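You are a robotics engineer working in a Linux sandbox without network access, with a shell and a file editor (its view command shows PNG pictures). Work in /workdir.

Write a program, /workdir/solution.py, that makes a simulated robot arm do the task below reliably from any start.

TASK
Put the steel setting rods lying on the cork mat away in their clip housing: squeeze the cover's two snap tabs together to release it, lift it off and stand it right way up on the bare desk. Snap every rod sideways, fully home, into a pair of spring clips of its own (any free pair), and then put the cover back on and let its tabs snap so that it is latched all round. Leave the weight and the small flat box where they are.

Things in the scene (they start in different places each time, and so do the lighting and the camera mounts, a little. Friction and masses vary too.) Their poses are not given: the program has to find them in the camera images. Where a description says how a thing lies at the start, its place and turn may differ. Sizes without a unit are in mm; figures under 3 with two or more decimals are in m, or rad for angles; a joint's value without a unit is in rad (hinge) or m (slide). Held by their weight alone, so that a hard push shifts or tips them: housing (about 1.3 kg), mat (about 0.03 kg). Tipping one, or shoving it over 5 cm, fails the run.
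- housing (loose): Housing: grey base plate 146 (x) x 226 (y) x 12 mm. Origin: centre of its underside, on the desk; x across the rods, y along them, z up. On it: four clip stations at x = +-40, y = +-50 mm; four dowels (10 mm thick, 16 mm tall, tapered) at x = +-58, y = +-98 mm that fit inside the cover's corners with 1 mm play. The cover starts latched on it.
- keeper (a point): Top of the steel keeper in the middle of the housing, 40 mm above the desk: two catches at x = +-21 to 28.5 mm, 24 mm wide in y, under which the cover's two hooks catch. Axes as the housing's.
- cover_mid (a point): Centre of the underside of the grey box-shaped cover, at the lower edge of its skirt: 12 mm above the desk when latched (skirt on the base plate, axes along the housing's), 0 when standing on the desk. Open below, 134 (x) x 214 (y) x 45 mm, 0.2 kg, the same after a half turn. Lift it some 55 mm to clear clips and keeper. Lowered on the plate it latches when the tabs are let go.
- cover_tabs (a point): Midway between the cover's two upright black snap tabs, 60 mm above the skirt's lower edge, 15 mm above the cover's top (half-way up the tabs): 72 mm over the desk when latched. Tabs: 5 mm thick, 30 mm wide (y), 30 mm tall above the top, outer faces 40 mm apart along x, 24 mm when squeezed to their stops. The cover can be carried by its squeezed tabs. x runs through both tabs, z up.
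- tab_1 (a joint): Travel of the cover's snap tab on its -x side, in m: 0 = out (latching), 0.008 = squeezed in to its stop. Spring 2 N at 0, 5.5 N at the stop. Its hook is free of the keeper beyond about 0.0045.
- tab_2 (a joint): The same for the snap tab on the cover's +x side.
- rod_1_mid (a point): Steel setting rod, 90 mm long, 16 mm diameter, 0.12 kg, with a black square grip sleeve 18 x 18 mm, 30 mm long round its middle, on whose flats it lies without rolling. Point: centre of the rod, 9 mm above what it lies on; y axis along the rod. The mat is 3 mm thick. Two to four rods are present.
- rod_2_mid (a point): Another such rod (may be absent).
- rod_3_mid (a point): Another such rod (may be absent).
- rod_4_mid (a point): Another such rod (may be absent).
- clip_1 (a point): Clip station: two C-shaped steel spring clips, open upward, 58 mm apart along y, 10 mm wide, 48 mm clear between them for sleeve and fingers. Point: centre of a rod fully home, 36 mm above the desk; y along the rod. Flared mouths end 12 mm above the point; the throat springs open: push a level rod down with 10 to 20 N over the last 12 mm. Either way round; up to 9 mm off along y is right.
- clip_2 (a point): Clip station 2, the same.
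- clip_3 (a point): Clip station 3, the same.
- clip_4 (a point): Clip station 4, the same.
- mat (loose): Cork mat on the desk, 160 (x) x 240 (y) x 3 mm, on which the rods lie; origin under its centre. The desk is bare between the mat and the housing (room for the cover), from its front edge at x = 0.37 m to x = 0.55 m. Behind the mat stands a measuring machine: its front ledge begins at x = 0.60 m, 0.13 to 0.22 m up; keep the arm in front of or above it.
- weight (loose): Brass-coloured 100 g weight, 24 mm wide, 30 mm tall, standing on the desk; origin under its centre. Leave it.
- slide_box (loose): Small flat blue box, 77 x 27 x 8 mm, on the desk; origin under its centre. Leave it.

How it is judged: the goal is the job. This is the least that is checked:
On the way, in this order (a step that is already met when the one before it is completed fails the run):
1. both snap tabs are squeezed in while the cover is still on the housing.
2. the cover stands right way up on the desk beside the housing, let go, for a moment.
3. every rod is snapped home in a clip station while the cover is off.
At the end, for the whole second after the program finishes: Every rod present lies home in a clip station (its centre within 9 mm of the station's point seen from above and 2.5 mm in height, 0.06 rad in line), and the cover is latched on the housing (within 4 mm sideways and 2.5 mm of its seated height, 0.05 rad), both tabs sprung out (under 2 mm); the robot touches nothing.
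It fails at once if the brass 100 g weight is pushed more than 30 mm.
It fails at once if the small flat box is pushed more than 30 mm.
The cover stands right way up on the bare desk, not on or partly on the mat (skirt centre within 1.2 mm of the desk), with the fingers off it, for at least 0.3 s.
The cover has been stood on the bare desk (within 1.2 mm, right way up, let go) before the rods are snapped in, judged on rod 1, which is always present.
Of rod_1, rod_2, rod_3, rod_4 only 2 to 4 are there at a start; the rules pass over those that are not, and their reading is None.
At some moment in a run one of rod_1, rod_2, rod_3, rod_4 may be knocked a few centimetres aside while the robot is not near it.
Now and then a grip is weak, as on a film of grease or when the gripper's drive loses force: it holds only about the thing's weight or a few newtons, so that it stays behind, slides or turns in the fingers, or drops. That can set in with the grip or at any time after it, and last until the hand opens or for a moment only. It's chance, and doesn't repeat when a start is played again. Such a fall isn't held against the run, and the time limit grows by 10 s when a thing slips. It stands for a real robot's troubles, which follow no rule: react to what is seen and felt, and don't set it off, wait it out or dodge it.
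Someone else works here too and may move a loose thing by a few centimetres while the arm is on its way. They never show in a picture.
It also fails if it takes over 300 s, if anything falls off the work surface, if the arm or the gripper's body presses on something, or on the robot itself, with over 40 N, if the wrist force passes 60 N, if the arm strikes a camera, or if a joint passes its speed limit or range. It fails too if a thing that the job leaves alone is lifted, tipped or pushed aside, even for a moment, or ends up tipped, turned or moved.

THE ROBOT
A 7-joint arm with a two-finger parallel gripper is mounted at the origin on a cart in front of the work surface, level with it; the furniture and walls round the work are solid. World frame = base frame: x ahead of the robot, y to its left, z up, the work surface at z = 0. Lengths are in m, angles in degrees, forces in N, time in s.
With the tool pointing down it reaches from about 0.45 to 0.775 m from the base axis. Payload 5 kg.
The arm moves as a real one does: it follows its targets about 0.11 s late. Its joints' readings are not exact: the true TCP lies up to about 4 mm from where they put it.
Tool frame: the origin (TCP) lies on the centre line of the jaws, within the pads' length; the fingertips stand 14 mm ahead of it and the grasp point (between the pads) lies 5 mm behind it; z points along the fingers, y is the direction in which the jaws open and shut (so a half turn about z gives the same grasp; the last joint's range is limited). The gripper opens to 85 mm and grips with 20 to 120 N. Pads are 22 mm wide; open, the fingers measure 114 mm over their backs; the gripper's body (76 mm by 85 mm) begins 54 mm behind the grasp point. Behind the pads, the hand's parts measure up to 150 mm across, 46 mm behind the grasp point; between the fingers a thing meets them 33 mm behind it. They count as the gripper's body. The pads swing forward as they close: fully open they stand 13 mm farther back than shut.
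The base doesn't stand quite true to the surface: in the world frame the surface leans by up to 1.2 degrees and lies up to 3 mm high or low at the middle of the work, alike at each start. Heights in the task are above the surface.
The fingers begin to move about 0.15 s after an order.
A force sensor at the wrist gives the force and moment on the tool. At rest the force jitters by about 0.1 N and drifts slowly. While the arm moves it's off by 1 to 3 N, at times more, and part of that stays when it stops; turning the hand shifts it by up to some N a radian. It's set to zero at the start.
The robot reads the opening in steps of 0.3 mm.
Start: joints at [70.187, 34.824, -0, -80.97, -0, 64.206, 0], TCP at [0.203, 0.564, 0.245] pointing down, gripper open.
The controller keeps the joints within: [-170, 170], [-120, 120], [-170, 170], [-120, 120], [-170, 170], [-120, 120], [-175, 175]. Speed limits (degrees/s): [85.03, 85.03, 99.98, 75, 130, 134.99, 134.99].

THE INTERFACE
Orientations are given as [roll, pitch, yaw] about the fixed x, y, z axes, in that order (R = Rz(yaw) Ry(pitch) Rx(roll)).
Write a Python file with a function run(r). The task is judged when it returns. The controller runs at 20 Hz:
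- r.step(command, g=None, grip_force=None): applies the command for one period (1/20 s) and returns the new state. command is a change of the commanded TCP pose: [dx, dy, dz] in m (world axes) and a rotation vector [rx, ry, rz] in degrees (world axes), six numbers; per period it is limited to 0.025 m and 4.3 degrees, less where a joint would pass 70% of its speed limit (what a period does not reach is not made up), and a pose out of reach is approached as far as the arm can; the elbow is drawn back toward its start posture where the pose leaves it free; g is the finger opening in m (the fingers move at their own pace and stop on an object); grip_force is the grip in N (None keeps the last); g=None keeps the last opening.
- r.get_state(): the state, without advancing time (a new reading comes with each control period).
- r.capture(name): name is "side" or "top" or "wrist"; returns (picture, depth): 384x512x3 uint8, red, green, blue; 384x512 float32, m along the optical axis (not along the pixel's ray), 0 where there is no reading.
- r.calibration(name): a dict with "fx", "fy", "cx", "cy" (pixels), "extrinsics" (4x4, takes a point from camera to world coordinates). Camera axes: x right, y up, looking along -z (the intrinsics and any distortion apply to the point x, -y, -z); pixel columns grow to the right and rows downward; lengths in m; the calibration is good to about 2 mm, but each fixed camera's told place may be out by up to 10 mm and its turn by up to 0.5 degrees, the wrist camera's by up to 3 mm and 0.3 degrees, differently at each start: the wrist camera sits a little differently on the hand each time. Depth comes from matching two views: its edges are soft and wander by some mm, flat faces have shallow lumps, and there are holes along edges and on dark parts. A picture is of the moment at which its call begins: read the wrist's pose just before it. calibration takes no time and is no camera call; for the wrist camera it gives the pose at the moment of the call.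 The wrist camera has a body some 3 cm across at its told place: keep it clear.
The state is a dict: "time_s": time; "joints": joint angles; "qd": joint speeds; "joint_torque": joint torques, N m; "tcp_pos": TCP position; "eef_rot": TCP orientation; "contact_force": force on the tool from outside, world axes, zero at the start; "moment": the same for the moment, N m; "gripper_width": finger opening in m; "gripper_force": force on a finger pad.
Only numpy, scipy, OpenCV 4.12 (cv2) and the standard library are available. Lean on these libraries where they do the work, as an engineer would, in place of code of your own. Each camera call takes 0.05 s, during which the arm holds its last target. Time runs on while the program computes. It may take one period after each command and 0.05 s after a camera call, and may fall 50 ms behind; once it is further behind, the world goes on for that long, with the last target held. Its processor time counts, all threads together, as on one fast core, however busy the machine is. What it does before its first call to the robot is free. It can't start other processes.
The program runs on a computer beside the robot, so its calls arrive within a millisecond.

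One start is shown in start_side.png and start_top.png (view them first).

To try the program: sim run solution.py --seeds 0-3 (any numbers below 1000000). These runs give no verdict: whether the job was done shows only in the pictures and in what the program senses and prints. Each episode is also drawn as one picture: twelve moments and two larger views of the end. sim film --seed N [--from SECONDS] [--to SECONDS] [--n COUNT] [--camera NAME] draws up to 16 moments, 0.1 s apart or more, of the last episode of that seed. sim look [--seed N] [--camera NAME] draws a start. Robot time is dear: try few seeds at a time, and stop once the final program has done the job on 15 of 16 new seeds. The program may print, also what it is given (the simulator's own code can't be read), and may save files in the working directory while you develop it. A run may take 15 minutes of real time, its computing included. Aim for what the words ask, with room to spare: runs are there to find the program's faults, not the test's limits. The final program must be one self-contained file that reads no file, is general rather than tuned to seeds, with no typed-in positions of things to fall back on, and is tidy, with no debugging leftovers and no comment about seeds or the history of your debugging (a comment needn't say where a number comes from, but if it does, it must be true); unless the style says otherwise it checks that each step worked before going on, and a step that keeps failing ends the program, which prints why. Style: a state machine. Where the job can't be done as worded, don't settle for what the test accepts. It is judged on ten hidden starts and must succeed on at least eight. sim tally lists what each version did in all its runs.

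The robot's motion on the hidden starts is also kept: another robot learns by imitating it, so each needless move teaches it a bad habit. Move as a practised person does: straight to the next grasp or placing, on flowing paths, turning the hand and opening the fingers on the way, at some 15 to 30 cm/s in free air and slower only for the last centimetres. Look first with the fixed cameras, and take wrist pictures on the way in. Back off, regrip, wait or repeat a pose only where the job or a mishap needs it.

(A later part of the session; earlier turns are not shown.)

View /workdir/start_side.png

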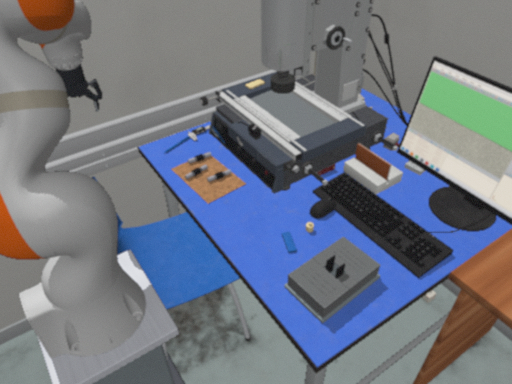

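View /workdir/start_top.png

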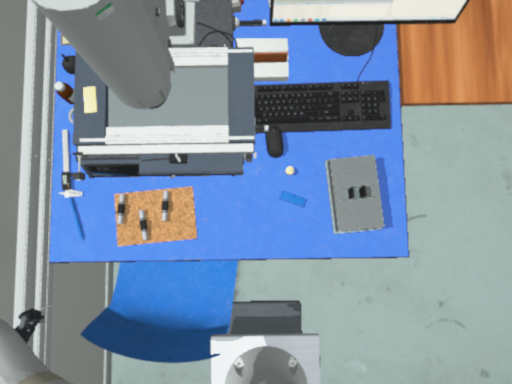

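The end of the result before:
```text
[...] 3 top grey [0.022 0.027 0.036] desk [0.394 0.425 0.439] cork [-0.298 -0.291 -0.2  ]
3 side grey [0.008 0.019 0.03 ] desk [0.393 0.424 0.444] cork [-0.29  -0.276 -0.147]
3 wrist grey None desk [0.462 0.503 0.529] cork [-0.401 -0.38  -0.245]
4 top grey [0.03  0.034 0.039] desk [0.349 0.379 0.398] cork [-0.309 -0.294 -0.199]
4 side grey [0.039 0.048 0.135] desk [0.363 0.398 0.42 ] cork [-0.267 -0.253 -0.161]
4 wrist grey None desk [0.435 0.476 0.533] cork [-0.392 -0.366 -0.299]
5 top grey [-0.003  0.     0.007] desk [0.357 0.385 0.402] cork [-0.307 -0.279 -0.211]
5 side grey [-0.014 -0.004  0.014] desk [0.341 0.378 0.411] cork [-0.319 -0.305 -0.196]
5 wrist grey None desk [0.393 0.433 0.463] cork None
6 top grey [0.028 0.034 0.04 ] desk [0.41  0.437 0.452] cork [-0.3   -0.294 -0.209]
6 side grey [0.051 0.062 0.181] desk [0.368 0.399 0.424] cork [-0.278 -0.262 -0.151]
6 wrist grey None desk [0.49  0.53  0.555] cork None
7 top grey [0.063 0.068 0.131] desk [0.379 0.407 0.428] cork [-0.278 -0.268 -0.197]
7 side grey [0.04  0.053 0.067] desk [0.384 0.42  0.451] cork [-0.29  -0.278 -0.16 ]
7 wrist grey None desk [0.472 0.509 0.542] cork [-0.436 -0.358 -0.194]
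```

```bash
cd /workdir; cat > solution.py <<'E'
"""Put the setting rods away in their clip housing and latch the cover on it.

A state machine (class Job) on top of a smooth path follower (class Arm) and
model-based vision (class View and the find_/fit_ functions).

Poses are 4x4 matrices. Every object's frame has x along its long side, y across
it (the way the jaws close on it) and z up. Lengths are in m, angles in degrees.
"""
from collections import deque
from functools import cached_property
from itertools import product

import cv2
import numpy as np
from scipy.spatial.transform import Rotation

cv2.setNumThreads(1)

PERIOD = 0.05

# The parts. A box is (half length, half width, bottom, top).
PLATE = (0.113, 0.073, 0.0, 0.012)
COVER = (0.107, 0.067, 0.0, 0.045)
PLATE_UNDER_COVER = (0.113, 0.073, -0.012, 0.0)
PLATE_TOP, COVER_TOP, TAB_TOP = 0.012, 0.045, 0.075
TAB_SPAN = 0.040
STATIONS = [(x, y, 0.036) for x in (-0.05, 0.05) for y in (-0.04, 0.04)]
SHAFT_RADIUS, SLEEVE_HALF = 0.008, 0.009

# The furniture.
DESK_FRONT, BARE_UNTIL, LEDGE_X = 0.37, 0.55, 0.60

# The hand, in the tool frame.
TIP_SHUT, TIP_OPEN, PAD_HALF, PAD_LENGTH = 0.014, 0.001, 0.011, 0.036
WRIST_JOINT = (0.0, 0.0, -0.2855)
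WRIST_MIN_REACH = 0.425
CAMERA_RADIUS = 0.02

# Speeds (m/s, degrees/s), finger openings (m) and forces (N).
FAST, BRISK, NEAR, CREEP = 0.27, 0.17, 0.08, 0.006
TURN_RATE = 56.0
OPEN_FOR_TABS, OPEN_FOR_ROD = 0.060, 0.040
COVER_GRIP, ROD_GRIP = 30.0, 60.0
BUMP_FORCE, SNAP_FORCE = 16.0, 32.0


class Mishap(Exception):
    """A step went wrong in a way that is worth another try."""


class Bump(Mishap):
    """The hand met something where it expected free air."""


class GiveUp(Exception):
    """The job cannot be finished."""


# ---------------------------------------------------------------- geometry

def frame(at=(0, 0, 0), yaw=0.0, pitch=0.0, roll=0.0):
    pose = np.eye(4)
    pose[:3, :3] = Rotation.from_euler("ZYX", [yaw, pitch, roll], degrees=True).as_matrix()
    pose[:3, 3] = at
    return pose


DOWN = frame(roll=180)
HALF_TURN = frame(yaw=180)
inv = np.linalg.inv


def apply(pose, points):
    points = np.asarray(points)
    pose = pose.astype(np.float32) if points.dtype == np.float32 else pose
    return points @ pose[:3, :3].T + pose[:3, 3]


def moved(pose, x=0.0, y=0.0, z=0.0):
    """The pose shifted along the world's axes."""
    pose = pose.copy()
    pose[:3, 3] += (x, y, z)
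    return pose


def placed(pose, at):
    return moved(pose, *(np.asarray(at) - pose[:3, 3]))


def yaw_of(pose):
    return np.degrees(np.arctan2(pose[1, 0], pose[0, 0]))


def facing(pose, yaw):
    """Of the two equal poses of a symmetric thing, the one nearer to the yaw."""
    return pose if np.cos(np.radians(yaw_of(pose) - yaw)) >= 0 else pose @ HALF_TURN


def apart(a, b):
    """Horizontal distance between two poses."""
    return np.linalg.norm(a[:2, 3] - b[:2, 3])


def slope_between(a, b):
    return np.degrees(np.arccos(np.clip(a[:3, 2] @ b[:3, 2], -1, 1)))


def plane_frame(plane):
    """The frame that lies in the plane z = a x + b y + c, over the origin."""
    a, b, c = plane
    return frame((0, 0, c), pitch=-np.degrees(np.arctan(a)), roll=np.degrees(np.arctan(b)))


def fit_plane(points, tolerance):
    """(a, b, c) of z = a x + b y + c through most of the points, and their share."""
    points = points[:: 1 + len(points) // 3000].astype(float)
    design = np.c_[points[:, :2], np.ones(len(points))]
    miss = np.abs(points[:, 2] - np.median(points[:, 2]))
    for _ in range(7):
        keep = miss <= max(tolerance, 1.5 * np.median(miss))
        plane = np.linalg.lstsq(design[keep], points[keep, 2], rcond=None)[0]
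        miss = np.abs(points[:, 2] - design @ plane)
    return plane, np.mean(miss <= tolerance)


def robust_solve(jacobian, offsets, scale, prior):
    """Least squares that ignores outliers and leaves unobserved directions alone."""
    weights = np.ones(len(offsets))
    for _ in range(5):
        weighted = jacobian.T * weights
        step = np.linalg.solve(weighted @ jacobian + np.diag(prior), weighted @ offsets)
        miss = np.abs(offsets - jacobian @ step)
        weights = 1 / (1 + (miss / max(scale, np.median(miss))) ** 2) ** 2
    return step, miss


# ------------------------------------------------------------------ vision

def disc(size):
    return cv2.getStructuringElement(cv2.MORPH_ELLIPSE, (size, size))


def sample(image, uv, interpolation=cv2.INTER_LINEAR):
    """Image values at pixel positions; NaN outside the picture."""
    grid = np.asarray(uv, np.float32).reshape(-1, uv.shape[-2], 2)
    values = cv2.remap(image, grid, None, interpolation, borderValue=np.nan)
    return values.reshape(uv.shape[:-1])


class View:
    """One colour and depth picture with the pose from which it was taken."""

    def __init__(self, rgb, depth, calibration, tool=None):
        self.rgb, self.depth, self.tool = rgb, depth, tool
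        self.focal = np.array([calibration["fx"], calibration["fy"]])
        self.centre = np.array([calibration["cx"], calibration["cy"]])
        self.pose = np.array(calibration["extrinsics"]) @ DOWN

    def project(self, points):
        local = apply(inv(self.pose), points)
        return local[..., :2] / local[..., 2:] * self.focal + self.centre

    def unproject(self, uv, depth):
        rays = (uv - self.centre.astype(uv.dtype)) / self.focal.astype(uv.dtype)
        return apply(self.pose, np.concatenate([rays * depth[..., None], depth[..., None]], -1))

    def pixels_per_metre(self, pose):
        return self.focal[0] / np.linalg.norm(pose[:3, 3] - self.pose[:3, 3])

    @cached_property
    def brightness(self):
        red, green, blue = cv2.split(self.rgb)
        return cv2.max(cv2.max(red, green), blue).astype(np.float32)

    @cached_property
    def blueness(self):
        """Blue against red, which shadows leave unchanged: > 0 on the desk, < 0 on cork."""
        red, _, blue = cv2.split(self.rgb.astype(np.float32))
        return (blue - red) / (blue + red + 20)

    @cached_property
    def colourfulness(self):
        """Over 1 on the desk and the mat, under 1 on grey, steel and black."""
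        level = cv2.max(self.blueness / 0.23, self.blueness / -0.14)
        return cv2.morphologyEx(level, cv2.MORPH_CLOSE, np.ones((3, 3), np.uint8))

    def cloud(self, stride):
        """World points (the fingers left out) and their blueness."""
        rows, columns = np.nonzero(self.depth[::stride, ::stride])
        rows, columns = rows * stride, columns * stride
        points = self.unproject(np.c_[columns, rows].astype(np.float32), self.depth[rows, columns])
        blueness = self.blueness[rows, columns]
        if self.tool is None:
            return points, blueness
        local = apply(inv(self.tool), points)
        keep = (local[:, 2] > TIP_SHUT + 0.003) | (np.abs(local[:, 0]) > 0.045)
        return points[keep], blueness[keep]

    @cached_property
    def points(self):
        return self.cloud(2 if self.tool is not None else 1)[0]

    def desk_points(self, desk):
        points, blueness = self.cloud(4)
        height = apply(inv(desk), points)[:, 2]
        return points[(blueness > 0.3) & (np.abs(height) < 0.03) & (points[:, 0] > DESK_FRONT + 0.02)]

    def level_with(self, desk):
        """Correct a fixed camera's pose so that it sees the desk where the desk is."""
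        seen = plane_frame(fit_plane(self.desk_points(desk), 0.006)[0])
        self.pose = desk @ inv(seen) @ self.pose

    def surface(self, pose, xs, ys, z):
        """The points seen at a grid of places on a level of the pose, in that pose's frame."""
        grid = np.stack(np.broadcast_arrays(np.asarray(xs)[:, None], np.asarray(ys), z), -1)
        uv = np.round(self.project(apply(pose, grid)))
        depth = sample(self.depth, uv, cv2.INTER_NEAREST)
        seen = depth > 0
        return apply(inv(pose), self.unproject(uv[seen], depth[seen]))


class Map:
    """A square grid on the desk, for looking at a view from straight above."""

    def __init__(self, desk, low, high, cell):
        self.desk, self.low, self.cell = desk, np.asarray(low, float), cell
        self.shape = tuple(np.ceil((np.asarray(high) - self.low) / cell).astype(int))

    def heights(self, view):
        points = apply(inv(self.desk), view.points)
        index = np.round((points[:, :2] - self.low) / self.cell).astype(int)
        keep = np.all((index >= 0) & (index < self.shape), axis=1)
        heights = np.zeros(self.shape, np.float32)
        np.maximum.at(heights, tuple(index[keep].T), points[keep, 2])
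        return cv2.morphologyEx(heights, cv2.MORPH_CLOSE, np.ones((3, 3), np.uint8))

    def paint(self, view, image, height):
        cells = np.moveaxis(np.indices(self.shape), 0, -1) * self.cell + self.low
        points = np.dstack([cells, np.full(self.shape, height)])
        return sample(image, view.project(apply(self.desk, points)))

    def blobs(self, mask):
        """(pose on the desk, length, width, cells) of the rectangle round each blob."""
        count, labels = cv2.connectedComponents(mask.astype(np.uint8))
        for label in range(1, count):
            cells = labels == label
            centre, (a, b), angle = cv2.minAreaRect(np.argwhere(cells).astype(np.float32))
            pose = frame((*(np.array(centre) * self.cell + self.low), 0), angle if a > b else angle + 90)
            yield facing(self.desk @ pose, 0), (max(a, b) + 1) * self.cell, (min(a, b) + 1) * self.cell, cells


def profiles(image, uv, normals, reach):
    steps = np.arange(-reach, reach + 1)
    return steps, sample(image, uv[:, None] + steps[:, None] * normals[:, None])


def find_mount_error(view, opening):
    """Where the wrist camera sits against its told place (tool frame), from the open pads' edges."""
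    points, along, outward = [], [], []
    for side in (-1, 1):
        y = side * opening / 2
        for t in np.linspace(-0.8, 0.8, 9):
            points += [(t * PAD_HALF, y, TIP_OPEN), (PAD_HALF, y + side * (0.0035 + 0.002 * t), TIP_OPEN),
                       (-PAD_HALF, y, TIP_OPEN - (0.3 + 0.25 * t) * PAD_LENGTH)]
            along += [(1, 0, 0), (0, 1, 0), (0, 0, 1)]
            outward += [(0, -side, 0), (1, 0, 0), (0, -side, 0)]
    points, error = np.array(points), np.zeros(3)

    def pixels(shift=0.0):
        return view.project(apply(view.tool, points - error + shift))

    image = cv2.GaussianBlur(np.log(view.brightness + 40), (3, 3), 0)
    for reach in (14, 6, 3):
        uv = pixels()
        normals = (pixels(1e-3 * np.array(along)) - uv)[:, ::-1] * (1, -1)
        normals *= np.sign(np.sum(normals * (pixels(1e-3 * np.array(outward)) - uv), 1))[:, None]
        normals /= np.linalg.norm(normals, axis=1)[:, None]
        steps, values = profiles(image, uv, normals, reach)
        rise = np.nan_to_num(np.diff(values)).clip(0)
        rise = np.where(rise > 0.6 * rise.max(1, keepdims=True), rise, 0) + 1e-9
        offsets = rise @ (steps[:-1] + 0.5) / rise.sum(1)
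        jacobian = np.stack([np.sum((pixels(-1e-4 * axis) - uv) * normals, 1) / 1e-4 for axis in np.eye(3)], 1)
        step, miss = robust_solve(jacobian, offsets, 0.7, [1e4] * 3)
        error += step
    return error if np.median(miss) < 1 and np.abs(error).max() < 0.006 else np.zeros(3)


def outline(view, pose, boxes):
    """Points along the silhouette of the boxes: in the pose's frame, as pixels, and pixel normals."""
    corners = np.array([corner for a, b, low, high in boxes for corner in product((-a, a), (-b, b), (low, high))])
    pixels = view.project(apply(pose, corners))
    hull = cv2.convexHull(pixels.astype(np.float32), returnPoints=False).ravel()
    points, normals = [], []
    for i, j in zip(hull, np.roll(hull, -1)):
        edge = corners[j] - corners[i]
        if np.count_nonzero(edge) > 1 or edge[2]:
            continue
        normal = (pixels[j] - pixels[i])[::-1] * (1, -1)
        normal *= np.sign(normal @ (pixels[i] - pixels.mean(0))) / np.linalg.norm(normal)
        for t in np.linspace(0.05, 0.95, int(np.linalg.norm(edge) / 0.006)):
            points.append(corners[i] + t * edge)
            normals.append(normal)
    return np.array(points), view.project(apply(pose, points)), np.array(normals)


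def fit_outline(view, pose, boxes, search=0.06):
    """Slide and turn the pose until its silhouette lies on the grey-to-colour edges.

    Returns the pose and the number of points that agree on (the sides, the ends)."""
    low, high = min(box[2] for box in boxes), max(box[3] for box in boxes)
    nudges = [frame((1e-4, 0, 0)), frame((0, 1e-4, 0)), frame(yaw=np.degrees(1e-4))]
    scale = view.pixels_per_metre(pose)
    for distance in (search, search / 2, search / 4, 0.006, 0.003):
        points, uv, normals = outline(view, pose, boxes)
        steps, values = profiles(view.colourfulness, uv, normals, int(distance * scale) + 5)
        grey = values < 1
        crossing = grey[:, :-3] & grey[:, 1:-2] & grey[:, 2:-1] & (values[:, 3:] >= 1)
        index = np.where(crossing, np.abs(steps[2:-1] + 0.5), np.inf).argmin(1) + 2
        rows = np.arange(len(uv))
        inner, outer = values[rows, index], values[rows, index + 1]
        found = crossing.any(1)
        offsets = steps[index] + np.where(found, (1 - inner) / np.maximum(outer - inner, 1e-6), 0)
        inside = uv + (offsets - 4)[:, None] * normals
        height = apply(inv(pose), view.unproject(inside, sample(view.depth, inside, cv2.INTER_NEAREST)))[:, 2]
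        found &= (height > low - 0.01) & (height < high + 0.012)
        if found.sum() < 12:
            return pose, (0, 0)
        jacobian = np.stack([np.sum((view.project(apply(pose @ nudge, points)) - uv) * normals, 1) / 1e-4
                             for nudge in nudges], 1)
        step, miss = robust_solve(jacobian[found], offsets[found], 0.7, np.array([0.1, 0.1, 0.001]) * scale ** 2)
        pose = pose @ frame((step[0], step[1], 0), np.degrees(step[2]))
    agreed = np.abs(points[found][miss < max(0.8, 0.0012 * scale)])
    on_end = np.isin(agreed[:, 0], [box[0] for box in boxes])
    return pose, (int((~on_end).sum()), int(on_end.sum()))


def fit_top(view, pose, box, band):
    """The pose raised and tilted onto the box's top face as seen in depth, or None."""
    length, width, _, top = box
    points = view.surface(pose, np.linspace(-0.93, 0.93, 50) * length, np.linspace(-0.9, 0.9, 30) * width, top)
    points = points[np.abs(points[:, 2] - top) < band] - (0, 0, top)
    if len(points) < 200:
        return None
    plane, share = fit_plane(points, 0.0018)
    if share < 0.6:
        return None
    return pose @ frame((0, 0, top)) @ plane_frame(plane) @ frame((0, 0, -top))


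def find_cover(view, desk, low, high):
    """Rough pose of the cover, wherever it stands in a part of the desk, or None."""
    grid = Map(desk, low, high, 0.004)
    heights = grid.heights(view)
    mask = ((heights > 0.03) & (heights < 0.115)).astype(np.uint8)
    mask = cv2.morphologyEx(mask, cv2.MORPH_OPEN, disc(7))
    misfits = [(abs(length - 2 * COVER[0]) + abs(width - 2 * COVER[1]), pose, cells)
               for pose, length, width, cells in grid.blobs(mask)]
    misfit, pose, cells = min(misfits, key=lambda entry: entry[0], default=(np.inf, None, None))
    return pose @ frame((0, 0, np.median(heights[cells]) - COVER_TOP)) if misfit < 0.06 else None


def line_kernel(cells, angle):
    kernel = np.zeros((cells, cells), np.uint8)
    half = np.array([np.sin(angle), np.cos(angle)]) * (cells // 2)
    cv2.line(kernel, *[np.round(cells // 2 + sign * half).astype(int).tolist() for sign in (-1, 1)], 1)
    return kernel


def bars(grid, mask):
    """The blobs of a mask that hold a straight bar of nearly a rod's length."""
    core = cv2.erode(mask.astype(np.uint8), disc(3), borderValue=0)
    cells = int(0.066 / grid.cell) | 1
    for angle in np.arange(0, np.pi, np.pi / 24):
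        middles = cv2.erode(core, line_kernel(cells, angle), borderValue=0)
        if middles.any():
            count, _, stats, centres = cv2.connectedComponentsWithStats(middles)
            for label in range(1, count):
                at = centres[label][::-1] * grid.cell + grid.low
                yield stats[label, cv2.CC_STAT_AREA], facing(grid.desk @ frame((*at, 0), np.degrees(angle)), 0)


def centre_on_sleeve(view, rod):
    """The rod's pose slid along its axis onto the black sleeve, or None if there is no sleeve."""
    along = np.arange(-66, 67) * 1e-3
    grid = np.stack(np.broadcast_arrays(along[:, None], [-0.003, 0, 0.003], SHAFT_RADIUS), -1)
    shade = np.log(sample(view.brightness, view.project(apply(rod, grid))) + 20).mean(1)
    offset = np.arange(-40, 41)
    sleeve = np.abs(offset) <= 15
    ahead, behind = offset > 15, offset < -15
    windows = np.lib.stride_tricks.sliding_window_view(shade, len(offset))
    dark, front, back = (windows[:, part].mean(1) for part in (sleeve, ahead, behind))
    best = np.argmax(np.nan_to_num(front + back - 2 * dark, nan=-1))
    if not min(front[best], back[best]) - dark[best] > 0.2:
        return None
    return rod @ frame((along[best + 40], 0, 0))


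def fit_ridge(points, rod):
    """The rod's pose moved across, turned and tilted onto the ridge that the points form."""
    for half_width, half_height in ((0.013, 0.016), (0.011, 0.007), (0.011, 0.006)):
        local = apply(inv(rod), points)
        local = local[(np.abs(local[:, 0]) < 0.041) & (np.abs(local[:, 1]) < half_width)
                      & (np.abs(local[:, 2] - SHAFT_RADIUS) < half_height)]
        ends = []
        for side in (-1, 1):
            shaft = local[side * local[:, 0] > 0.018]
            if len(shaft) < 20:
                return None
            top = np.percentile(shaft[:, 2], 75)
            crest = shaft[shaft[:, 2] > top - 0.004]
            ends.append(np.array([*crest[:, :2].mean(0), top - SHAFT_RADIUS]))
        run = ends[1] - ends[0]
        rod = rod @ frame(ends[0] - run * ends[0][0] / run[0], np.degrees(np.arctan2(run[1], run[0])),
                          -np.degrees(np.arctan2(run[2], run[0])))
    return rod


def find_rods(view, desk, low, high):
    """Poses of the rods in a part of the desk: ridges for the wrist camera, grey bars from afar."""
    close = view.tool is not None
    grid = Map(desk, low, high, 0.002 if close else 0.003)
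    wide = np.ones((int(0.045 / grid.cell) | 1,) * 2, np.uint8)
    if close:
        heights = grid.heights(view)
        mask = (cv2.morphologyEx(heights, cv2.MORPH_TOPHAT, wide) > 0.009) & (heights < 0.10)
    else:
        grey = (grid.paint(view, view.colourfulness, 0.014) < 1.2).astype(np.uint8)
        mask = cv2.morphologyEx(grey, cv2.MORPH_TOPHAT, wide)
    tried, rods = [], []
    for _, rod in sorted(bars(grid, mask), key=lambda entry: -entry[0]):
        if any(apart(rod, other) < 0.016 for other in tried + rods):
            continue
        tried.append(rod)
        if close:
            points = view.points[np.all(np.abs(view.points[:, :2] - rod[:2, 3]) < 0.07, axis=1)]
            local = apply(inv(rod), points)
            crest = local[(np.abs(local[:, 0]) < 0.033) & (np.abs(local[:, 1]) < 0.005), 2]
            rod = fit_ridge(points, rod @ frame((0, 0, np.median(crest) - SHAFT_RADIUS))) if len(crest) else None
        else:
            rod = rod @ frame((0, 0, 0.012))
        rod = None if rod is None else centre_on_sleeve(view, rod)
        if close and rod is not None:
            rod = fit_ridge(points, rod)
        if rod is not None and all(apart(rod, other) > 0.014 for other in rods):
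            rods.append(rod)
    return rods


def shaft_rise(view, rod, band):
    """How far each visible end of the shaft (back, front) stands above where the pose puts it."""
    rises = []
    for side in (-1, 1):
        points = view.surface(rod, side * np.linspace(0.02, 0.04, 21), np.linspace(-0.002, 0.002, 5), SHAFT_RADIUS)
        rise = points[:, 2] - SHAFT_RADIUS
        rise = rise[np.abs(rise) < band]
        rises.append(np.median(rise) if len(rise) > 35 else np.nan)
    return np.array(rises)


def tab_span(view, cover):
    """Distance between the outer faces of the two black tabs."""
    across = np.arange(-60, 61) * 0.0005
    grid = np.stack(np.broadcast_arrays(np.linspace(-0.004, 0.012, 9)[:, None], across, TAB_TOP), -1)
    shade = np.log(sample(view.brightness, view.project(apply(cover, grid))) + 20).mean(0)
    rise = np.nan_to_num(shade[2:] - shade[:-2])
    return across[1:-1][60:][rise[60:].argmax()] - across[1:-1][:59][rise[:59].argmin()]


# ------------------------------------------------------------------ motion

def to_vector(tool):
    return np.r_[tool[:3, 3], Rotation.from_matrix((tool @ DOWN)[:3, :3]).as_euler("ZYX", degrees=True)]


def to_pose(vector):
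    return frame(vector[:3], *vector[3:]) @ DOWN


class Arm:
    """Follows routes of (tool pose, speed) without stopping at their corners.

    A lead point runs along the straight legs and the command is its moving average. A route
    is a function, asked anew each period, so a fresh picture bends the path under way."""

    SMOOTHING = 7
    LAG = np.array([0.016, 0.052, 0.170, 0.406, 0.331, 0.025])    # the arm's response to its last commands

    def __init__(self, robot):
        self.robot = robot
        self.state = robot.get_state()
        self.opening, self.grip = None, None
        self.mount_error = np.zeros(3)
        self.sent = deque([to_vector(self.tool)] * len(self.LAG), len(self.LAG))
        self.rest_force = self.state["contact_force"]
        self.guard = BUMP_FORCE
        self.pictured = -np.inf
        self.halt()

    @property
    def tool(self):
        return frame(self.state["tcp_pos"], *self.state["eef_rot"][::-1])

    @property
    def lead_pose(self):
        return to_pose(self.lead)

    @property
    def width(self):
        return self.state["gripper_width"]

    @property
    def time(self):
        return self.state["time_s"]

    @property
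    def force(self):
        return self.state["contact_force"] - self.rest_force

    def tare(self):
        self.rest_force = self.state["contact_force"]

    def fingers(self, opening, grip=None):
        self.opening, self.grip = opening, grip

    def halt(self):
        """Stop where the arm is now."""
        self.lead = to_vector(self.tool)
        self.trail = deque([self.lead] * self.SMOOTHING, self.SMOOTHING)
        self.legs, self.leg = [], 0

    def _advance(self):
        left = PERIOD
        while self.legs and left > 0:
            target, speed = self.legs[min(self.leg, len(self.legs) - 1)]
            way = target - self.lead
            needed = max(np.linalg.norm(way[:3]) / speed, np.linalg.norm(way[3:]) / TURN_RATE, 1e-9)
            self.lead = self.lead + way * min(1.0, left / needed)
            if needed > left:
                break
            left -= needed
            self.leg = min(self.leg + 1, len(self.legs))
            if self.leg == len(self.legs):
                break
        self.trail.append(self.lead)
        return np.mean(self.trail, axis=0)

    def _send(self, vector):
        turn = Rotation.from_matrix(to_pose(vector)[:3, :3] @ to_pose(self.sent[-1])[:3, :3].T)
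        command = np.r_[vector[:3] - self.sent[-1][:3], turn.as_rotvec(degrees=True)]
        self.state = self.robot.step(command, g=self.opening, grip_force=self.grip)
        self.sent.append(vector)
        self._check()

    def _check(self):
        """Make up for what the controller cut off, and stop at an unexpected contact."""
        now = self.time
        force = np.linalg.norm(self.force)
        if force < 6 and now - self.pictured > 0.4:
            error = to_vector(self.tool) - self.LAG @ np.array(self.sent)
            slack = np.repeat([0.0005, 0.15], 3)
            excess = 0.3 * (error - np.clip(error, -slack, slack))
            self.sent = deque([vector + excess for vector in self.sent], len(self.LAG))
        if force > self.guard:
            self.guard = np.inf
            raise Bump(f"felt {force:.0f} N on the way")

    def period(self):
        self._send(self._advance())

    def picture(self, camera):
        """Take a picture without breaking stride: the period that it holds the arm is led into and made up."""
        if self.legs:
            self._send((self._advance() + self._advance()) / 2)
        self.state = self.robot.get_state()
        calibration, tool = self.robot.calibration(camera), self.tool
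        view = View(*self.robot.capture(camera), calibration, tool if camera == "wrist" else None)
        if camera == "wrist":
            view.pose[:3, 3] += tool[:3, :3] @ self.mount_error
        self.sent.append(self.sent[-1])
        self.state = self.robot.get_state()
        self.pictured = self.time
        return view

    def picture_due(self, interval):
        return self.time - self.pictured >= interval - 1e-6

    def moving(self, route, stop=False):
        """Yield after each period until the lead point (with stop: the command) ends the route."""
        self.leg = 0
        while True:
            self.legs = [(to_vector(pose), speed) for pose, speed in route()]
            self.period()
            yield
            if self.leg == len(self.legs) and not (stop and np.abs(self.sent[-1] - self.lead).max() > 2e-4):
                return

    def move(self, *legs, stop=False):
        for _ in self.moving(lambda: legs, stop):
            pass

    def wait_for(self, done, timeout):
        end = self.time + timeout
        while not done() and self.time < end:
            self.period()

    def close(self, grip):
        """Close until the fingers stop; returns the opening left."""
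        self.fingers(0.0, grip)
        start, widths = self.time, deque(maxlen=3)

        def stopped():
            widths.append(self.width)
            firm = self.state["gripper_force"] > 0.7 * grip
            return self.time - start > (0.25 if firm else 0.9) and np.ptp(widths) < 0.0008

        self.wait_for(stopped, 2.0)
        return self.width

    def release(self, opening):
        self.fingers(opening)
        self.wait_for(lambda: self.width > opening - 0.012, 1.5)


# ----------------------------------------------------------------- the job

class Job:
    """The state machine. Each state is a method that returns the next one."""

    TRIES = 5

    def __init__(self, robot):
        self.arm = Arm(robot)
        self.desk = np.eye(4)
        self.housing = self.cover = self.spot = self.mat = None
        self.held = None                # pose of the held thing in the tool frame
        self.camera = None              # place of the wrist camera in the tool frame
        self.ledge_end = None           # y at which the measuring machine ends
        self.clutter = np.zeros((0, 2))
        self.side_bias = np.eye(4)
        self.rod = None                 # the rod to pick next
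        self.rod_count = 0
        self.station = None
        self.filled = set()
        self.parked = False

    def run(self):
        state, failures = self.survey, {}
        while state:
            print(f"{self.arm.time:6.1f} s  {state.__name__}")
            try:
                self.arm.guard = BUMP_FORCE
                state = state()
            except Mishap as mishap:
                print(f"{self.arm.time:6.1f} s  {state.__name__} failed: {mishap}")
                key = (state.__name__, len(self.filled))
                failures[key] = failures.get(key, 0) + 1
                if failures[key] >= self.TRIES:
                    raise GiveUp(f"{state.__name__} failed {self.TRIES} times, last because: {mishap}")
                state = self.recovery(state, mishap)

    def recovery(self, state, mishap):
        """The state that follows a failed one."""
        if isinstance(mishap, Bump):
            self.arm.guard = np.inf
            back = 0.003 * self.arm.force / np.linalg.norm(self.arm.force)
            self.arm.halt()
            self.arm.move((moved(self.arm.tool, *back), NEAR), stop=True)
        if state in (self.pick_rod, self.snap_rod, self.check_rod, self.search_rods):
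            return self.search_rods
        return self.search_cover

    # -- helpers: poses and routes

    def height(self, pose):
        return apply(inv(self.desk), pose[:3, 3])[2]

    def at_height(self, pose, height):
        return moved(pose, z=height - self.height(pose))

    def flat(self, pose):
        """The pose laid parallel to the desk."""
        return placed(self.desk @ frame(yaw=yaw_of(pose)), pose[:3, 3])

    def reachable(self, tool):
        """Whether the wrist stays within reach and the camera in front of the machine."""
        camera = apply(tool, self.camera)
        clear = camera[0] < LEDGE_X - CAMERA_RADIUS - 0.008 or camera[1] < self.ledge_end - 0.05
        return clear and np.linalg.norm(apply(tool, WRIST_JOINT)[:2]) > WRIST_MIN_REACH

    def grasp(self, thing, tip_level):
        """Tool pose with the fingertips' lowest corner at a level of the thing's frame.

        The hand leans about the jaws' axis by as little as the machine and its reach demand."""
        for lean in sorted(range(-24, 36, 2), key=abs):
            angle = np.radians(lean)
            rise = TIP_SHUT * np.cos(angle) + PAD_HALF * abs(np.sin(angle))
            tool = thing @ frame((-0.006 * np.sin(angle), 0, tip_level + rise), pitch=-lean) @ DOWN
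            if self.reachable(tool):
                return tool
        raise GiveUp(f"nothing at {np.round(thing[:3, 3], 3)} can be grasped")

    def transit(self, start, goal, cruise, rise=0.03):
        """Legs from one tool pose to another: up, across at a safe height, round the machine, down."""
        way = goal[:2, 3] - start[:2, 3]
        distance = np.linalg.norm(way)
        first, last = to_vector(start), to_vector(goal)

        def between(share, height):
            return self.at_height(to_pose(first + share * (last - first)), height)

        low, end = self.height(start), self.height(goal)
        if distance < 0.05:
            cruise = max(end, low)
        cruise = max(cruise, end)
        ramp = min(0.4, 0.5 * abs(cruise - low) / max(distance, 1e-6))
        legs = [(self.at_height(start, max(low, min(cruise, low + rise))), BRISK), (between(ramp, cruise), FAST)]
        descent = 1 - min(0.4, (cruise - end) / max(distance, 1e-6))
        share = np.clip((self.ledge_end - 0.04 - start[1, 3]) / way[1], ramp, descent) if way[1] else ramp
        corner = between(share, cruise)
        if ramp < share < descent:
            corner[0, 3] = min(corner[0, 3], LEDGE_X - 0.07)
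        return legs + [(corner, FAST), (between(descent, cruise), FAST), (goal, FAST)]

    def lower_onto(self, route, force):
        """Follow a route down and stop at the first contact; returns whether there was one."""
        arm = self.arm
        arm.guard = np.inf
        for _ in arm.moving(route, stop=True):
            if arm.force[2] > force or np.linalg.norm(arm.force) > force + 12:
                arm.halt()
                arm.period()
                return True
        return False

    # -- helpers: seeing

    def fixed_view(self, camera):
        view = self.arm.picture(camera)
        view.level_with(self.desk)
        return view

    def track_cover(self, view):
        """Update the cover's pose (and the housing's, if it is on it) from a wrist picture."""
        cover = self.cover
        for search in (0.06, 0.006):
            on_housing = self.cover_on_housing()
            cover, (sides, ends) = fit_outline(view, cover, [COVER] + [PLATE_UNDER_COVER] * on_housing, search)
            cover = fit_top(view, cover, COVER, 0.025) if sides >= 20 and ends >= 8 else None
            if cover is None:
                return False
            if slope_between(cover, self.desk) < 1.0:
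                cover = self.flat(cover)
        self.cover = cover
        if on_housing:
            self.housing = facing(self.flat(cover), 0) @ frame((0, 0, -PLATE_TOP))
        return True

    def cover_on_housing(self):
        return abs(self.height(self.cover) - PLATE_TOP) < 0.006 and apart(self.cover, self.housing) < 0.01

    def track_housing(self, view):
        """Update the open housing's pose from a wrist picture."""
        housing, (sides, ends) = fit_outline(view, self.housing, [PLATE])
        top = fit_top(view, housing, PLATE, 0.005) if sides >= 20 and ends >= 6 else None
        if top is not None:
            self.housing = moved(housing, z=top[2, 3] - housing[2, 3])
        return top is not None

    def station_pose(self, index):
        return self.housing @ frame(STATIONS[index])

    def is_home(self, rod):
        """The station in which the rod lies fully home, or None."""
        for index in range(len(STATIONS)):
            local = facing(inv(self.station_pose(index)) @ rod, 0)
            if np.all(np.abs(local[:3, 3]) < (0.008, 0.004, 0.0025)) and local[0, 0] > np.cos(0.06):
                return index
        return None

    def loose_rods(self, view, low, high):
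        rods = find_rods(view, self.desk, low, high)
        if view.tool is None:
            return [rod for rod in rods if rod[0, 3] < LEDGE_X or rod[1, 3] < self.ledge_end]
        return [rod for rod in rods if self.is_home(rod) is None]

    def rods_from_above(self):
        view = self.fixed_view("top")
        return self.loose_rods(view, (DESK_FRONT - 0.02, self.housing[1, 3] + 0.06), (0.66, self.mat[1] + 0.2))

    def choose_spot(self):
        """Where the cover has most room on the bare strip, its long side along the desk's edge."""
        points, blueness = self.fixed_view("top").cloud(1)
        points = apply(inv(self.desk), points)
        keep = ((blueness < 0.15) & (np.abs(points[:, 2]) < 0.04) & (points[:, 0] > DESK_FRONT + 0.04)
                & (points[:, 0] < BARE_UNTIL - 0.02))
        edge = apply(self.housing, [(x, y, 0) for x in np.linspace(-1, 1, 25) * PLATE[0] for y in (-PLATE[1], PLATE[1])])
        clutter = np.vstack([self.clutter, points[keep, :2], edge[:, :2]])
        clutter = np.unique(np.round(clutter / 0.004), axis=0) * 0.004
        middle = (DESK_FRONT + BARE_UNTIL) / 2
        places = np.array(list(product(middle + np.array([0, -0.006, 0.006]),
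                                       np.arange(self.housing[1, 3] + 0.18, self.mat[1] - 0.18, 0.005))))
        gaps = (np.abs(clutter - places[:, None]) - (COVER[1], COVER[0])) * (2.5, 1)
        room = gaps.max(2).min(1)
        best = np.argmax(np.minimum(room, 0.05))
        if room[best] < 0.006:
            raise GiveUp("there is no room for the cover on the bare desk")
        return self.desk @ frame((*places[best], 0), yaw=-90)

    def watch_held_cover(self, picture):
        """Check that the cover is still held; with a picture, also measure how it hangs."""
        if not 0.012 < self.arm.width < 0.030:
            raise Mishap("the cover slipped from the fingers")
        if picture:
            view = self.arm.picture("wrist")
            cover = fit_top(view, view.tool @ self.held, COVER, 0.03)
            if cover is None:
                raise Mishap("the cover is no longer in the hand")
            held = inv(view.tool) @ cover
            tabs = (0, 0, COVER_TOP + 0.015)
            shift = apply(self.held, tabs) - apply(held, tabs)
            self.held = moved(held, shift[0], shift[1])

    def watch_held_rod(self, view=None):
        """Check that the rod is still held; with a picture, also measure how it sits."""
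        if self.arm.width < 0.012:
            raise Mishap("the rod slipped from the fingers")
        if view is not None:
            back, front = shaft_rise(view, view.tool @ self.held, 0.014)
            if np.isfinite(back + front):
                self.held = self.held @ frame((0, 0, (back + front) / 2), pitch=-np.degrees((front - back) / 0.06))

    # -- states

    def survey(self):
        """Find everything with the top camera, and check the wrist camera against the fingers."""
        arm = self.arm
        wrist = arm.picture("wrist")
        arm.mount_error = find_mount_error(wrist, arm.width)
        self.camera = apply(inv(wrist.tool), wrist.pose[:3, 3]) + arm.mount_error
        top = self.fixed_view("top")
        points, blueness = top.cloud(2)
        in_front = (points[:, 0] > DESK_FRONT) & (points[:, 0] < LEDGE_X)
        cork = points[in_front & (blueness < -0.2) & (np.abs(points[:, 2]) < 0.02)]
        machine = points[(np.abs(points[:, 0] - LEDGE_X - 0.04) < 0.04) & (np.abs(points[:, 2] - 0.17) < 0.05)]
        cover = find_cover(top, self.desk, (DESK_FRONT, -0.6), (0.76, 0.6))
        if cover is None or len(cork) < 100 or len(machine) < 100:
            raise GiveUp("the top camera does not show the housing, the mat and the machine")
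        self.mat = np.median(cork[:, :2], axis=0)
        self.ledge_end = np.percentile(machine[:, 1], 1) - 0.015
        self.cover = fit_outline(top, self.at_height(cover, PLATE_TOP), [COVER, PLATE_UNDER_COVER], 0.02)[0]
        self.housing = self.cover @ frame((0, 0, -PLATE_TOP))
        self.rod_count = len(self.rods_from_above())
        return self.fly_in

    def fly_in(self):
        """Head for the cover over the mat and the bare strip, measuring the desk on the way."""
        arm = self.arm
        over_mat = frame((min(self.mat[0], 0.48), self.mat[1], 0.21), yaw=15) @ DOWN
        nearly = moved(self.at_height(self.grasp(self.cover, COVER_TOP), 0.19), -0.02, 0.2)
        nearly[0, 3] = min(nearly[0, 3], LEDGE_X - 0.07)
        arm.fingers(OPEN_FOR_TABS)
        views = []
        for _ in arm.moving(lambda: [(over_mat, FAST), (nearly, FAST)]):
            if arm.leg and arm.picture_due(0.35):
                view = arm.picture("wrist")
                views.append(view.desk_points(self.desk)[::4])
                self.desk = plane_frame(fit_plane(np.vstack(views), 0.002)[0])
                if len(views) == 1:
                    rods = find_rods(view, self.desk, self.mat - (0.13, 0.18), self.mat + (0.12, 0.18))
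                    self.rod_count = max(self.rod_count, len(rods))
                else:
                    self.note_clutter(view)
        self.cover = self.at_height(self.flat(self.cover), PLATE_TOP)
        self.housing = self.cover @ frame((0, 0, -PLATE_TOP))
        return self.grip_cover

    def note_clutter(self, view):
        grid = Map(self.desk, (DESK_FRONT + 0.01, self.housing[1, 3] + 0.14), (LEDGE_X - 0.01, self.mat[1]), 0.003)
        heights = grid.heights(view)
        solid = cv2.morphologyEx(((heights > 0.005) & (heights < 0.04)).astype(np.uint8), cv2.MORPH_OPEN, disc(3))
        self.clutter = np.vstack([self.clutter, np.argwhere(solid) * grid.cell + grid.low])

    def grip_cover(self):
        """Come down round the tabs, following them with the wrist camera, and squeeze them."""
        arm = self.arm
        start, seen = arm.lead_pose, -np.inf
        self.cover = facing(self.cover, -45)
        arm.fingers(OPEN_FOR_TABS)

        def grasp():
            return self.grasp(self.cover, COVER_TOP + 0.004)

        def hover():
            return moved(grasp(), *(0.055 * self.cover[:3, 2]))

        for _ in arm.moving(lambda: self.transit(start, hover(), max(0.12, min(0.16, self.height(start))))):
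            if apart(arm.tool, self.cover) < 0.2 and arm.picture_due(0.3) and self.track_cover(arm.picture("wrist")):
                seen = arm.time
        self.line_up(hover, self.track_cover, seen, "cover")
        arm.move((grasp(), NEAR), stop=True)
        arm.guard = SNAP_FORCE
        if not 0.012 < arm.close(COVER_GRIP) < 0.028:
            raise Mishap(f"the tabs are not squeezed in (opening {1000 * arm.width:.0f} mm)")
        self.held = inv(arm.tool) @ self.cover
        self.held[1, 3] = 0.0
        return self.fit_cover if self.parked and len(self.filled) >= self.rod_count else self.park_cover

    def line_up(self, hover, track, seen, name):
        """Take a last picture from above the goal; stay up only if it has moved or is not seen."""
        arm = self.arm
        for _ in range(6):
            arm.wait_for(lambda: apart(arm.tool, arm.lead_pose) < 0.03 and arm.picture_due(0.1), 0.5)
            before = hover()
            if track(arm.picture("wrist")):
                seen = arm.time
            if arm.time - seen < 0.1 and apart(before, hover()) < 0.004:
                arm.move((hover(), BRISK))
                return
            arm.move((hover(), BRISK), stop=True)
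        raise Mishap(f"the {name} is not where it was expected")

    def lift_cover(self):
        """Raise the cover straight up until it is clear of everything."""
        arm = self.arm
        start = arm.lead_pose
        arm.guard = 22.0
        rise = max(0.087 - self.height(self.cover), 0.02) if apart(self.cover, self.housing) < 0.26 else 0.07
        for _ in arm.moving(lambda: [(moved(start, *(0.012 * self.desk[:3, 2])), NEAR),
                                     (moved(start, *(rise * self.desk[:3, 2])), BRISK)]):
            self.watch_held_cover(False)
        arm.guard = BUMP_FORCE

    def park_cover(self):
        """Stand the cover on the bare desk and let go."""
        arm = self.arm
        self.spot = self.choose_spot()
        self.lift_cover()

        def above(height):
            return self.spot @ frame((0, 0, height)) @ inv(self.held)

        for _ in arm.moving(lambda: [(above(0.052), FAST), (above(0.02), BRISK)]):
            self.carry_cover(arm.picture_due(0.6))
        self.carry_cover(True)
        self.lower_onto(lambda: [(above(0.002), NEAR), (above(-0.004), CREEP)], 4.0)
        self.cover = arm.tool @ self.held
        if abs(self.height(self.cover)) > 0.0045:
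            raise Mishap("the cover came to rest on something")
        arm.release(OPEN_FOR_TABS)
        return self.check_parked

    def carry_cover(self, picture):
        self.cover = self.arm.tool @ self.held
        self.watch_held_cover(picture)

    def rise_and_look(self, rise):
        """Draw the open hand straight up and take a wrist picture on the way."""
        arm = self.arm
        arm.guard = np.inf
        start = arm.lead_pose
        arm.move((moved(start, *(rise * self.desk[:3, 2])), BRISK))
        arm.tare() if np.linalg.norm(arm.force) < 5 else None
        arm.guard = BUMP_FORCE
        arm.period()
        return arm.picture("wrist")

    def check_parked(self):
        view = self.rise_and_look(0.06)
        cover = fit_top(view, self.cover, COVER, 0.02)
        if cover is None or abs(self.height(cover)) > 0.002 or slope_between(cover, self.desk) > 1.0:
            raise Mishap("the cover does not stand flat on the desk")
        self.parked = True
        return self.choose_rod

    def choose_rod(self):
        """Pick out the nearest loose rod from above, or go on to the cover when all are home."""
        rods = self.rods_from_above()
        self.rod_count = min(len(STATIONS), max(self.rod_count, len(self.filled) + len(rods)))
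        if len(self.filled) >= self.rod_count:
            return self.grip_cover
        if not rods:
            return self.search_rods
        self.rod = min(rods, key=lambda rod: apart(rod, self.housing))
        return self.pick_rod

    def track_rod(self, view):
        at = self.rod[:2, 3]
        rods = self.loose_rods(view, at - 0.12, at + 0.12)
        if not rods:
            return False
        rod = min(rods, key=lambda rod: apart(rod, self.rod))
        level = abs(rod[:3, 0] @ self.desk[:3, 2]) < 0.05
        self.rod = facing(self.flat(rod) if level else rod, yaw_of(self.rod))
        return True

    def pick_rod(self):
        """Come down round the sleeve, following it with the wrist camera, and grip it."""
        arm = self.arm
        start, seen = arm.lead_pose, -np.inf

        def grasp():
            return self.grasp(self.rod, -SLEEVE_HALF + 0.003)

        def hover():
            return moved(grasp(), z=0.06)

        for _ in arm.moving(lambda: self.transit(start, hover(), 0.115)):
            if apart(arm.tool, start) > 0.06 or apart(arm.tool, self.rod) < 0.1:
                arm.fingers(OPEN_FOR_ROD)
            if apart(arm.tool, self.rod) < 0.16 and arm.picture_due(0.3) and self.track_rod(arm.picture("wrist")):
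                seen = arm.time
        self.line_up(hover, self.track_rod, seen, "rod")
        arm.move((moved(grasp(), z=0.02), 0.12), (grasp(), NEAR), stop=True)
        arm.guard = SNAP_FORCE
        if not 0.013 < arm.close(ROD_GRIP) < 0.022:
            raise Mishap(f"the sleeve is not between the pads (opening {1000 * arm.width:.0f} mm)")
        self.held = inv(arm.tool) @ self.rod
        self.held[1, 3] = 0.0
        return self.snap_rod

    def snap_rod(self):
        """Carry the rod to a free station and press it home."""
        arm = self.arm
        start = arm.lead_pose
        leaning = abs(start[2, 0]) > 0.1

        def above(height, index=None):
            station = self.station_pose(self.station if index is None else index)
            return station @ frame((0, 0, height)) @ inv(self.held)

        def cost(index):
            tool = above(0, index)
            if not self.reachable(tool):
                return 10.0
            if apart(tool, start) < 0.02:
                return -1.0
            return apart(tool, start) + 0.2 * (leaning != (STATIONS[index][0] > 0))

        self.station = min(set(range(len(STATIONS))) - self.filled, key=cost)
        seen = -np.inf

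        def track(view):
            self.watch_held_rod(view)
            return self.track_housing(view)

        arm.guard = SNAP_FORCE
        for _ in arm.moving(lambda: self.transit(start, above(0.05), 0.115, rise=0.045)):
            self.watch_held_rod()
            self.rod = arm.tool @ self.held
            if arm.leg > 1:
                arm.guard = BUMP_FORCE
            if apart(arm.tool, self.housing) < 0.2 and arm.picture_due(0.3) and track(arm.picture("wrist")):
                seen = arm.time
        self.line_up(lambda: above(0.05), track, seen, "housing")
        self.rod = self.station_pose(self.station)
        self.lower_onto(lambda: [(above(0.016), NEAR), (above(0.002), 0.025), (above(-0.002), CREEP)], 25.0)
        arm.release(OPEN_FOR_ROD)
        return self.check_rod

    def check_rod(self):
        view = self.rise_and_look(0.05)
        self.track_housing(view)
        rise = shaft_rise(view, self.station_pose(self.station), 0.02)
        if not np.all(np.abs(rise) < 0.002):
            raise Mishap(f"the rod is not home (its ends stand {np.round(1000 * rise, 1)} mm high)")
        self.filled.add(self.station)
        if len(self.filled) >= self.rod_count:
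            seen, (sides, ends) = fit_outline(self.fixed_view("side"), self.housing, [PLATE], 0.03)
            self.side_bias = seen @ inv(self.housing)
        return self.choose_rod

    def lookout(self, place):
        """Let go, and take a wrist picture from high above a place."""
        arm = self.arm
        arm.guard = SNAP_FORCE
        arm.halt()
        arm.release(max(OPEN_FOR_ROD, arm.width + 0.02) if arm.width < 0.05 else arm.width)
        start = arm.lead_pose
        goal = self.desk @ frame((np.clip(place[0], 0.46, 0.66), place[1], 0.2), yaw_of(start)) @ DOWN
        if place[1] > self.ledge_end - 0.08:
            goal[0, 3] = min(goal[0, 3], LEDGE_X - 0.07)
        arm.move(*self.transit(start, goal, 0.2, rise=0.06), stop=True)
        return arm.picture("wrist")

    def search_rods(self):
        """Look for a stray rod where it was last, then over the housing, the cover and the mat."""
        places = [thing[:2, 3] for thing in (self.rod, self.housing, self.cover) if thing is not None] + [self.mat]
        for place in places:
            view = self.lookout(place)
            self.track_housing(view)
            rods = find_rods(view, self.desk, place - 0.2, place + 0.2)
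            self.filled |= {self.is_home(rod) for rod in rods} - {None}
            rods = [rod for rod in rods if self.is_home(rod) is None]
            if rods:
                self.rod = min(rods, key=lambda rod: np.linalg.norm(rod[:2, 3] - place))
                return self.pick_rod
            if len(self.filled) >= self.rod_count:
                return self.choose_rod
        raise Mishap("a rod is missing")

    def search_cover(self):
        """Look for the cover where it was last, then over the housing and its place on the desk."""
        for thing in (self.cover, self.housing, self.spot):
            if thing is None:
                continue
            place = thing[:2, 3]
            view = self.lookout(place)
            cover = find_cover(view, self.desk, place - 0.25, place + 0.25)
            if cover is not None:
                self.cover = cover
                if self.track_cover(view):
                    return self.grip_cover
        raise Mishap("the cover is not to be seen")

    def track_housing_from_side(self):
        """Follow the housing with the side camera while the cover blocks the wrist camera."""
        seen, (sides, ends) = fit_outline(self.fixed_view("side"), self.side_bias @ self.housing, [PLATE])
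        seen = inv(self.side_bias) @ seen
        corner = PLATE[:2] + (0,)
        if sides >= 15 and ends >= 8 and np.linalg.norm(apply(seen, corner) - apply(self.housing, corner)) > 0.004:
            self.housing = seen

    def fit_cover(self):
        """Lower the cover over the dowels onto the plate and let the tabs go."""
        arm = self.arm
        self.lift_cover()

        def above(height):
            return self.housing @ frame((0, 0, PLATE_TOP + height)) @ inv(self.held)

        for count, _ in enumerate(arm.moving(lambda: [(above(0.075), FAST), (above(0.05), BRISK)])):
            self.carry_cover(count % 12 == 0)
            if count % 12 == 6:
                self.track_housing_from_side()
        self.track_housing_from_side()
        self.carry_cover(True)
        self.lower_onto(lambda: [(above(0.022), NEAR), (above(0.002), 0.025), (above(-0.003), CREEP)], 10.0)
        self.cover = arm.tool @ self.held
        gap = apply(inv(self.housing), self.cover[:3, 3])[2] - PLATE_TOP
        if gap > 0.003:
            raise Mishap(f"the cover stopped {1000 * gap:.0f} mm above the plate")
        arm.release(OPEN_FOR_TABS)
        return self.check_latched

    def check_latched(self):
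        self.rise_and_look(0.07)
        self.arm.move((self.arm.lead_pose, BRISK), stop=True)
        view = self.arm.picture("wrist")
        if not self.track_cover(view):
            raise Mishap("the cover is not to be seen on the housing")
        gap = self.height(self.cover) - PLATE_TOP
        span = tab_span(view, self.cover)
        if abs(gap) > 0.002 or slope_between(self.cover, self.desk) > 0.5 or span < TAB_SPAN - 0.003:
            raise Mishap(f"the cover is not latched ({1000 * gap:.1f} mm high, tabs {1000 * span:.1f} mm apart)")
        print(f"done: {len(self.filled)} rods home, cover {1000 * gap:+.1f} mm from seated, "
              f"tabs {1000 * span:.1f} mm apart")
        return None


def run(r):
    try:
        Job(r).run()
    except GiveUp as reason:
        print(f"giving up: {reason}")
E
cat > dev/t1.py <<'E'
import pickle,numpy as np,time,sys
sys.path.insert(0,'/workdir')
from solution import *
np.set_printoptions(precision=1,suppress=True,linewidth=200)
def tool(s): return frame(s['tcp_pos'],*s['eef_rot'][::-1])
def P(p): return None if p is None else np.r_[p[:3,3]*1000,yaw_of(p)]
for k in range(8):
    d=pickle.load(open(f'dev/g{k}.pkl','rb'))
    w=View(*d['wrist'],tool(d['s']));print(k,find_mount_error(w,d['s']['gripper_width'])*1000)
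    t=View(*d['top']);t0=time.time();t.level_with(np.eye(4));t1=time.time()
    c=find_cover(t,np.eye(4),(.37,-.6),(.76,.6));t2=time.time();c[2,3]=.012;c2,n=fit_outline(t,c,[COVER,PLATE_UNDER_COVER],.02);t3=time.time()
    rods=find_rods(t,np.eye(4),(.35,-.24),(.66,.5));t4=time.time()
    print('  ',P(c),P(c2),n,[P(r)[[0,1,3]] for r in rods],np.diff([t0,t1,t2,t3,t4])*1000)
log,fr=pickle.load(open('dev/e1.pkl','rb'))
desk=plane_frame([-.0026,-.008,.0038])
for i,(tag,n,im,dp,c,s) in enumerate(fr):
    v=View(im,dp,c,tool(s) if n=='wrist' else None)
    if n!='wrist': v.level_with(desk)
    t0=time.time()
    if i in(3,4,6,7,24,25,26,29,30):
        rods=find_rods(v,desk,(.38,.15),(.62,.45));print(i,sorted([tuple(P(r).round(1).tolist()) for r in rods],key=lambda a:a[1]),round(time.time()-t0,3))
    if 8<=i<=15:
        p,m=fit_outline(v,desk@frame((.58,-.28,.012),-5),[COVER,PLATE_UNDER_COVER]);q=fit_top(v,p,COVER,.025);print(i,P(p),m,P(q),tab_span(v,p),round(time.time()-t0,3))
    if i>=32 or i in(17,27,28):
        p,m=fit_outline(v,desk@frame((.58,-.28,0),-5),[PLATE]);q=fit_top(v,p,PLATE,.005);print(i,n,P(p),m,P(q),round(time.time()-t0,3))
E
python3 dev/t1.py
```

```text
0 [ 3.2 -1.4  3.6]
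   [ 560.8 -309.6   12.   -18.4] [ 556.2 -305.4   12.   -17. ] (72, 45) [array([539.3, 385.5,   0. ]), array([467. , 327. ,  -7.5]), array([527. , 258.6,  -7.5]), array([464.8, 196.9, -15. ])] [34.6 66.5 15.9 16.7]
1 [ 3.7 -1.2  2.4]
   [ 555.3 -298.7   12.   -15.3] [ 552.9 -299.6   12.   -14.2] (72, 45) [array([479.7, 319.7,   0. ]), array([539.5, 381.2,   0. ]), array([471.1, 194.1,   0. ]), array([538.5, 251.7, -15. ])] [11.7 56.3 15.6 15.2]
2 [2.8 1.3 3.1]
   [ 574.5 -226.    12.    17.9] [ 571.7 -224.8   12.    15.4] (70, 47) [array([486.5, 211.5,   0. ]), array([549.5, 403.5,   0. ]), array([492. , 334.7,   7.5])] [ 8.5 52.1 15.4 13.3]
3 [ 1.6 -0.8  3.7]
   [ 536.4 -274.1   12.     1.9] [ 533.7 -273.5   12.     2.8] (72, 46) [array([466., 333.,   0.]), array([534.5, 393. ,   7.5]), array([525.5, 267. ,  -7.5]), array([472.2, 201.9,   7.5])] [ 7.3 50.9 15.  13.3]
4 [ 1.3 -0.8 -0.1]
   [ 546.7 -287.2   12.   -14.5] [ 542.1 -286.4   12.   -14.9] (72, 45) [array([510., 258.,   0.]), array([502.1, 381.9,   7.5]), array([451.1, 323.1,  -7.5])] [ 9.8 48.  16.4 14.4]
5 [-0.8 -1.5  1.6]
   [ 584.7 -286.3   12.    -7.1] [ 583.1 -287.3   12.    -7.7] (72, 46) [array([542.5, 379.5,   0. ]), array([531.2, 248.4, -15. ])] [ 8.4 54.5 16.7 11.1]
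6 [1.8 0.1 3.2]
   [ 595.4 -250.4   12.   -10.2] [ 592.  -250.8   12.    -9.2] (72, 43) [array([496.7, 203.1,   0. ]), array([556.3, 392.8,   0. ]), array([502.4, 328. ,  -7.5])] [ 8.4 53.5 17.3 12.4]
7 [ 1.5 -1.5  4.8]
   [ 573.8 -292.8   12.    -5. ] [ 571.3 -292.5   12.    -4.1] (72, 45) [array([486. , 297.9,   7.5]), array([487. , 178.4,   7.5]), array([535.7, 370.2,  15. ])] [ 8.9 50.  15.6 14.7]
3 [(459.6, 194.3, 12.3, -12.0), (520.9, 256.1, 12.0, -8.2), (460.2, 322.3, 11.7, -4.4)] 0.135
4 [(458.3, 194.1, 12.6, -12.6), (519.2, 255.4, 11.9, -7.8), (459.8, 321.5, 11.7, -3.0), (530.0, 379.9, 11.1, 0.9)] 0.071
6 [(458.4, 192.2, 12.5, -13.0), (518.1, 254.0, 11.9, -8.5), (458.2, 320.3, 11.6, -3.8), (529.2, 378.7, 10.9, 1.6)] 0.067
7 [(456.3, 191.5, 12.8, -14.0), (517.3, 253.1, 11.9, -7.3)] 0.052
8 [ 573.3 -316.    16.8  -16.7] (23, 0) None 0.030000000000000002 0.024
9 [ 550.9 -308.9   16.8  -16.5] (34, 22) [ 550.9 -308.8   17.3  -16.5] 0.0435 0.027
10 [ 549.7 -307.8   16.8  -16.3] (64, 42) [ 549.7 -307.8   17.6  -16.3] 0.045 0.028
11 [ 549.4 -307.7   16.8  -16.5] (70, 43) [ 549.4 -307.7   17.7  -16.5] 0.04 0.028
12 [ 549.5 -307.7   16.8  -16.5] (70, 44) [ 549.5 -307.8   17.6  -16.5] 0.04 0.028
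13 [ 549.4 -307.9   16.8  -16.4] (62, 28) [ 549.4 -308.    17.7  -16.4] 0.0405 0.029
14 [ 576.9 -316.1   16.8  -16.2] (44, 0) [ 576.8 -316.2   17.7  -16.2] 0.0305 0.028
15 [ 576.6 -318.1   16.8  -16.2] (44, 0) [ 576.6 -318.2   17.6  -16.2] 0.022000000000000002 0.022
17 side [ 550.6 -299.5    4.8  -16.8] (40, 24) None 0.013
24 [(456.2, 190.5, 12.6, -12.5), (517.0, 252.4, 12.0, -8.3)] 0.035
25 [(517.5, 254.4, 11.6, -7.9), (529.4, 378.4, 10.5, 1.3)] 0.034
26 [(517.8, 254.6, 11.9, -8.0), (529.9, 377.9, 10.5, 1.3)] 0.043
27 top [ 556.1 -306.2    4.8  -17. ] (71, 48) None 0.014
28 side [ 550.8 -298.8    4.8  -16.6] (62, 44) None 0.016
29 [(458.6, 193.0, 12.7, -11.8), (518.4, 254.3, 11.9, -7.3), (459.3, 320.1, 11.4, -3.4), (529.6, 378.1, 10.9, 1.9)] 0.047
30 [(518.5, 252.9, 11.9, -8.4), (458.5, 319.1, 11.4, -4.0)] 0.032
32 wrist [ 551.2 -310.6    4.9  -16.5] (32, 19) [ 551.2 -310.5    5.3  -16.5] 0.019
33 wrist [ 550.5 -309.6    4.8  -16.4] (44, 11) [ 550.5 -309.6    5.5  -16.4] 0.021
34 wrist [ 548.9 -309.1    4.8  -16.3] (57, 41) [ 548.9 -309.1    5.7  -16.3] 0.019
35 wrist [ 548.9 -309.1    4.8  -16.2] (57, 38) [ 548.9 -309.1    5.6  -16.2] 0.017
36 top [ 555.9 -306.7    4.8  -17. ] (38, 35) None 0.012
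37 side [ 549.8 -299.5    4.8  -16.6] (54, 44) None 0.013
38 wrist [ 547.5 -309.5    4.9  -16.4] (26, 24) [ 547.5 -309.5    5.   -16.4] 0.018
```

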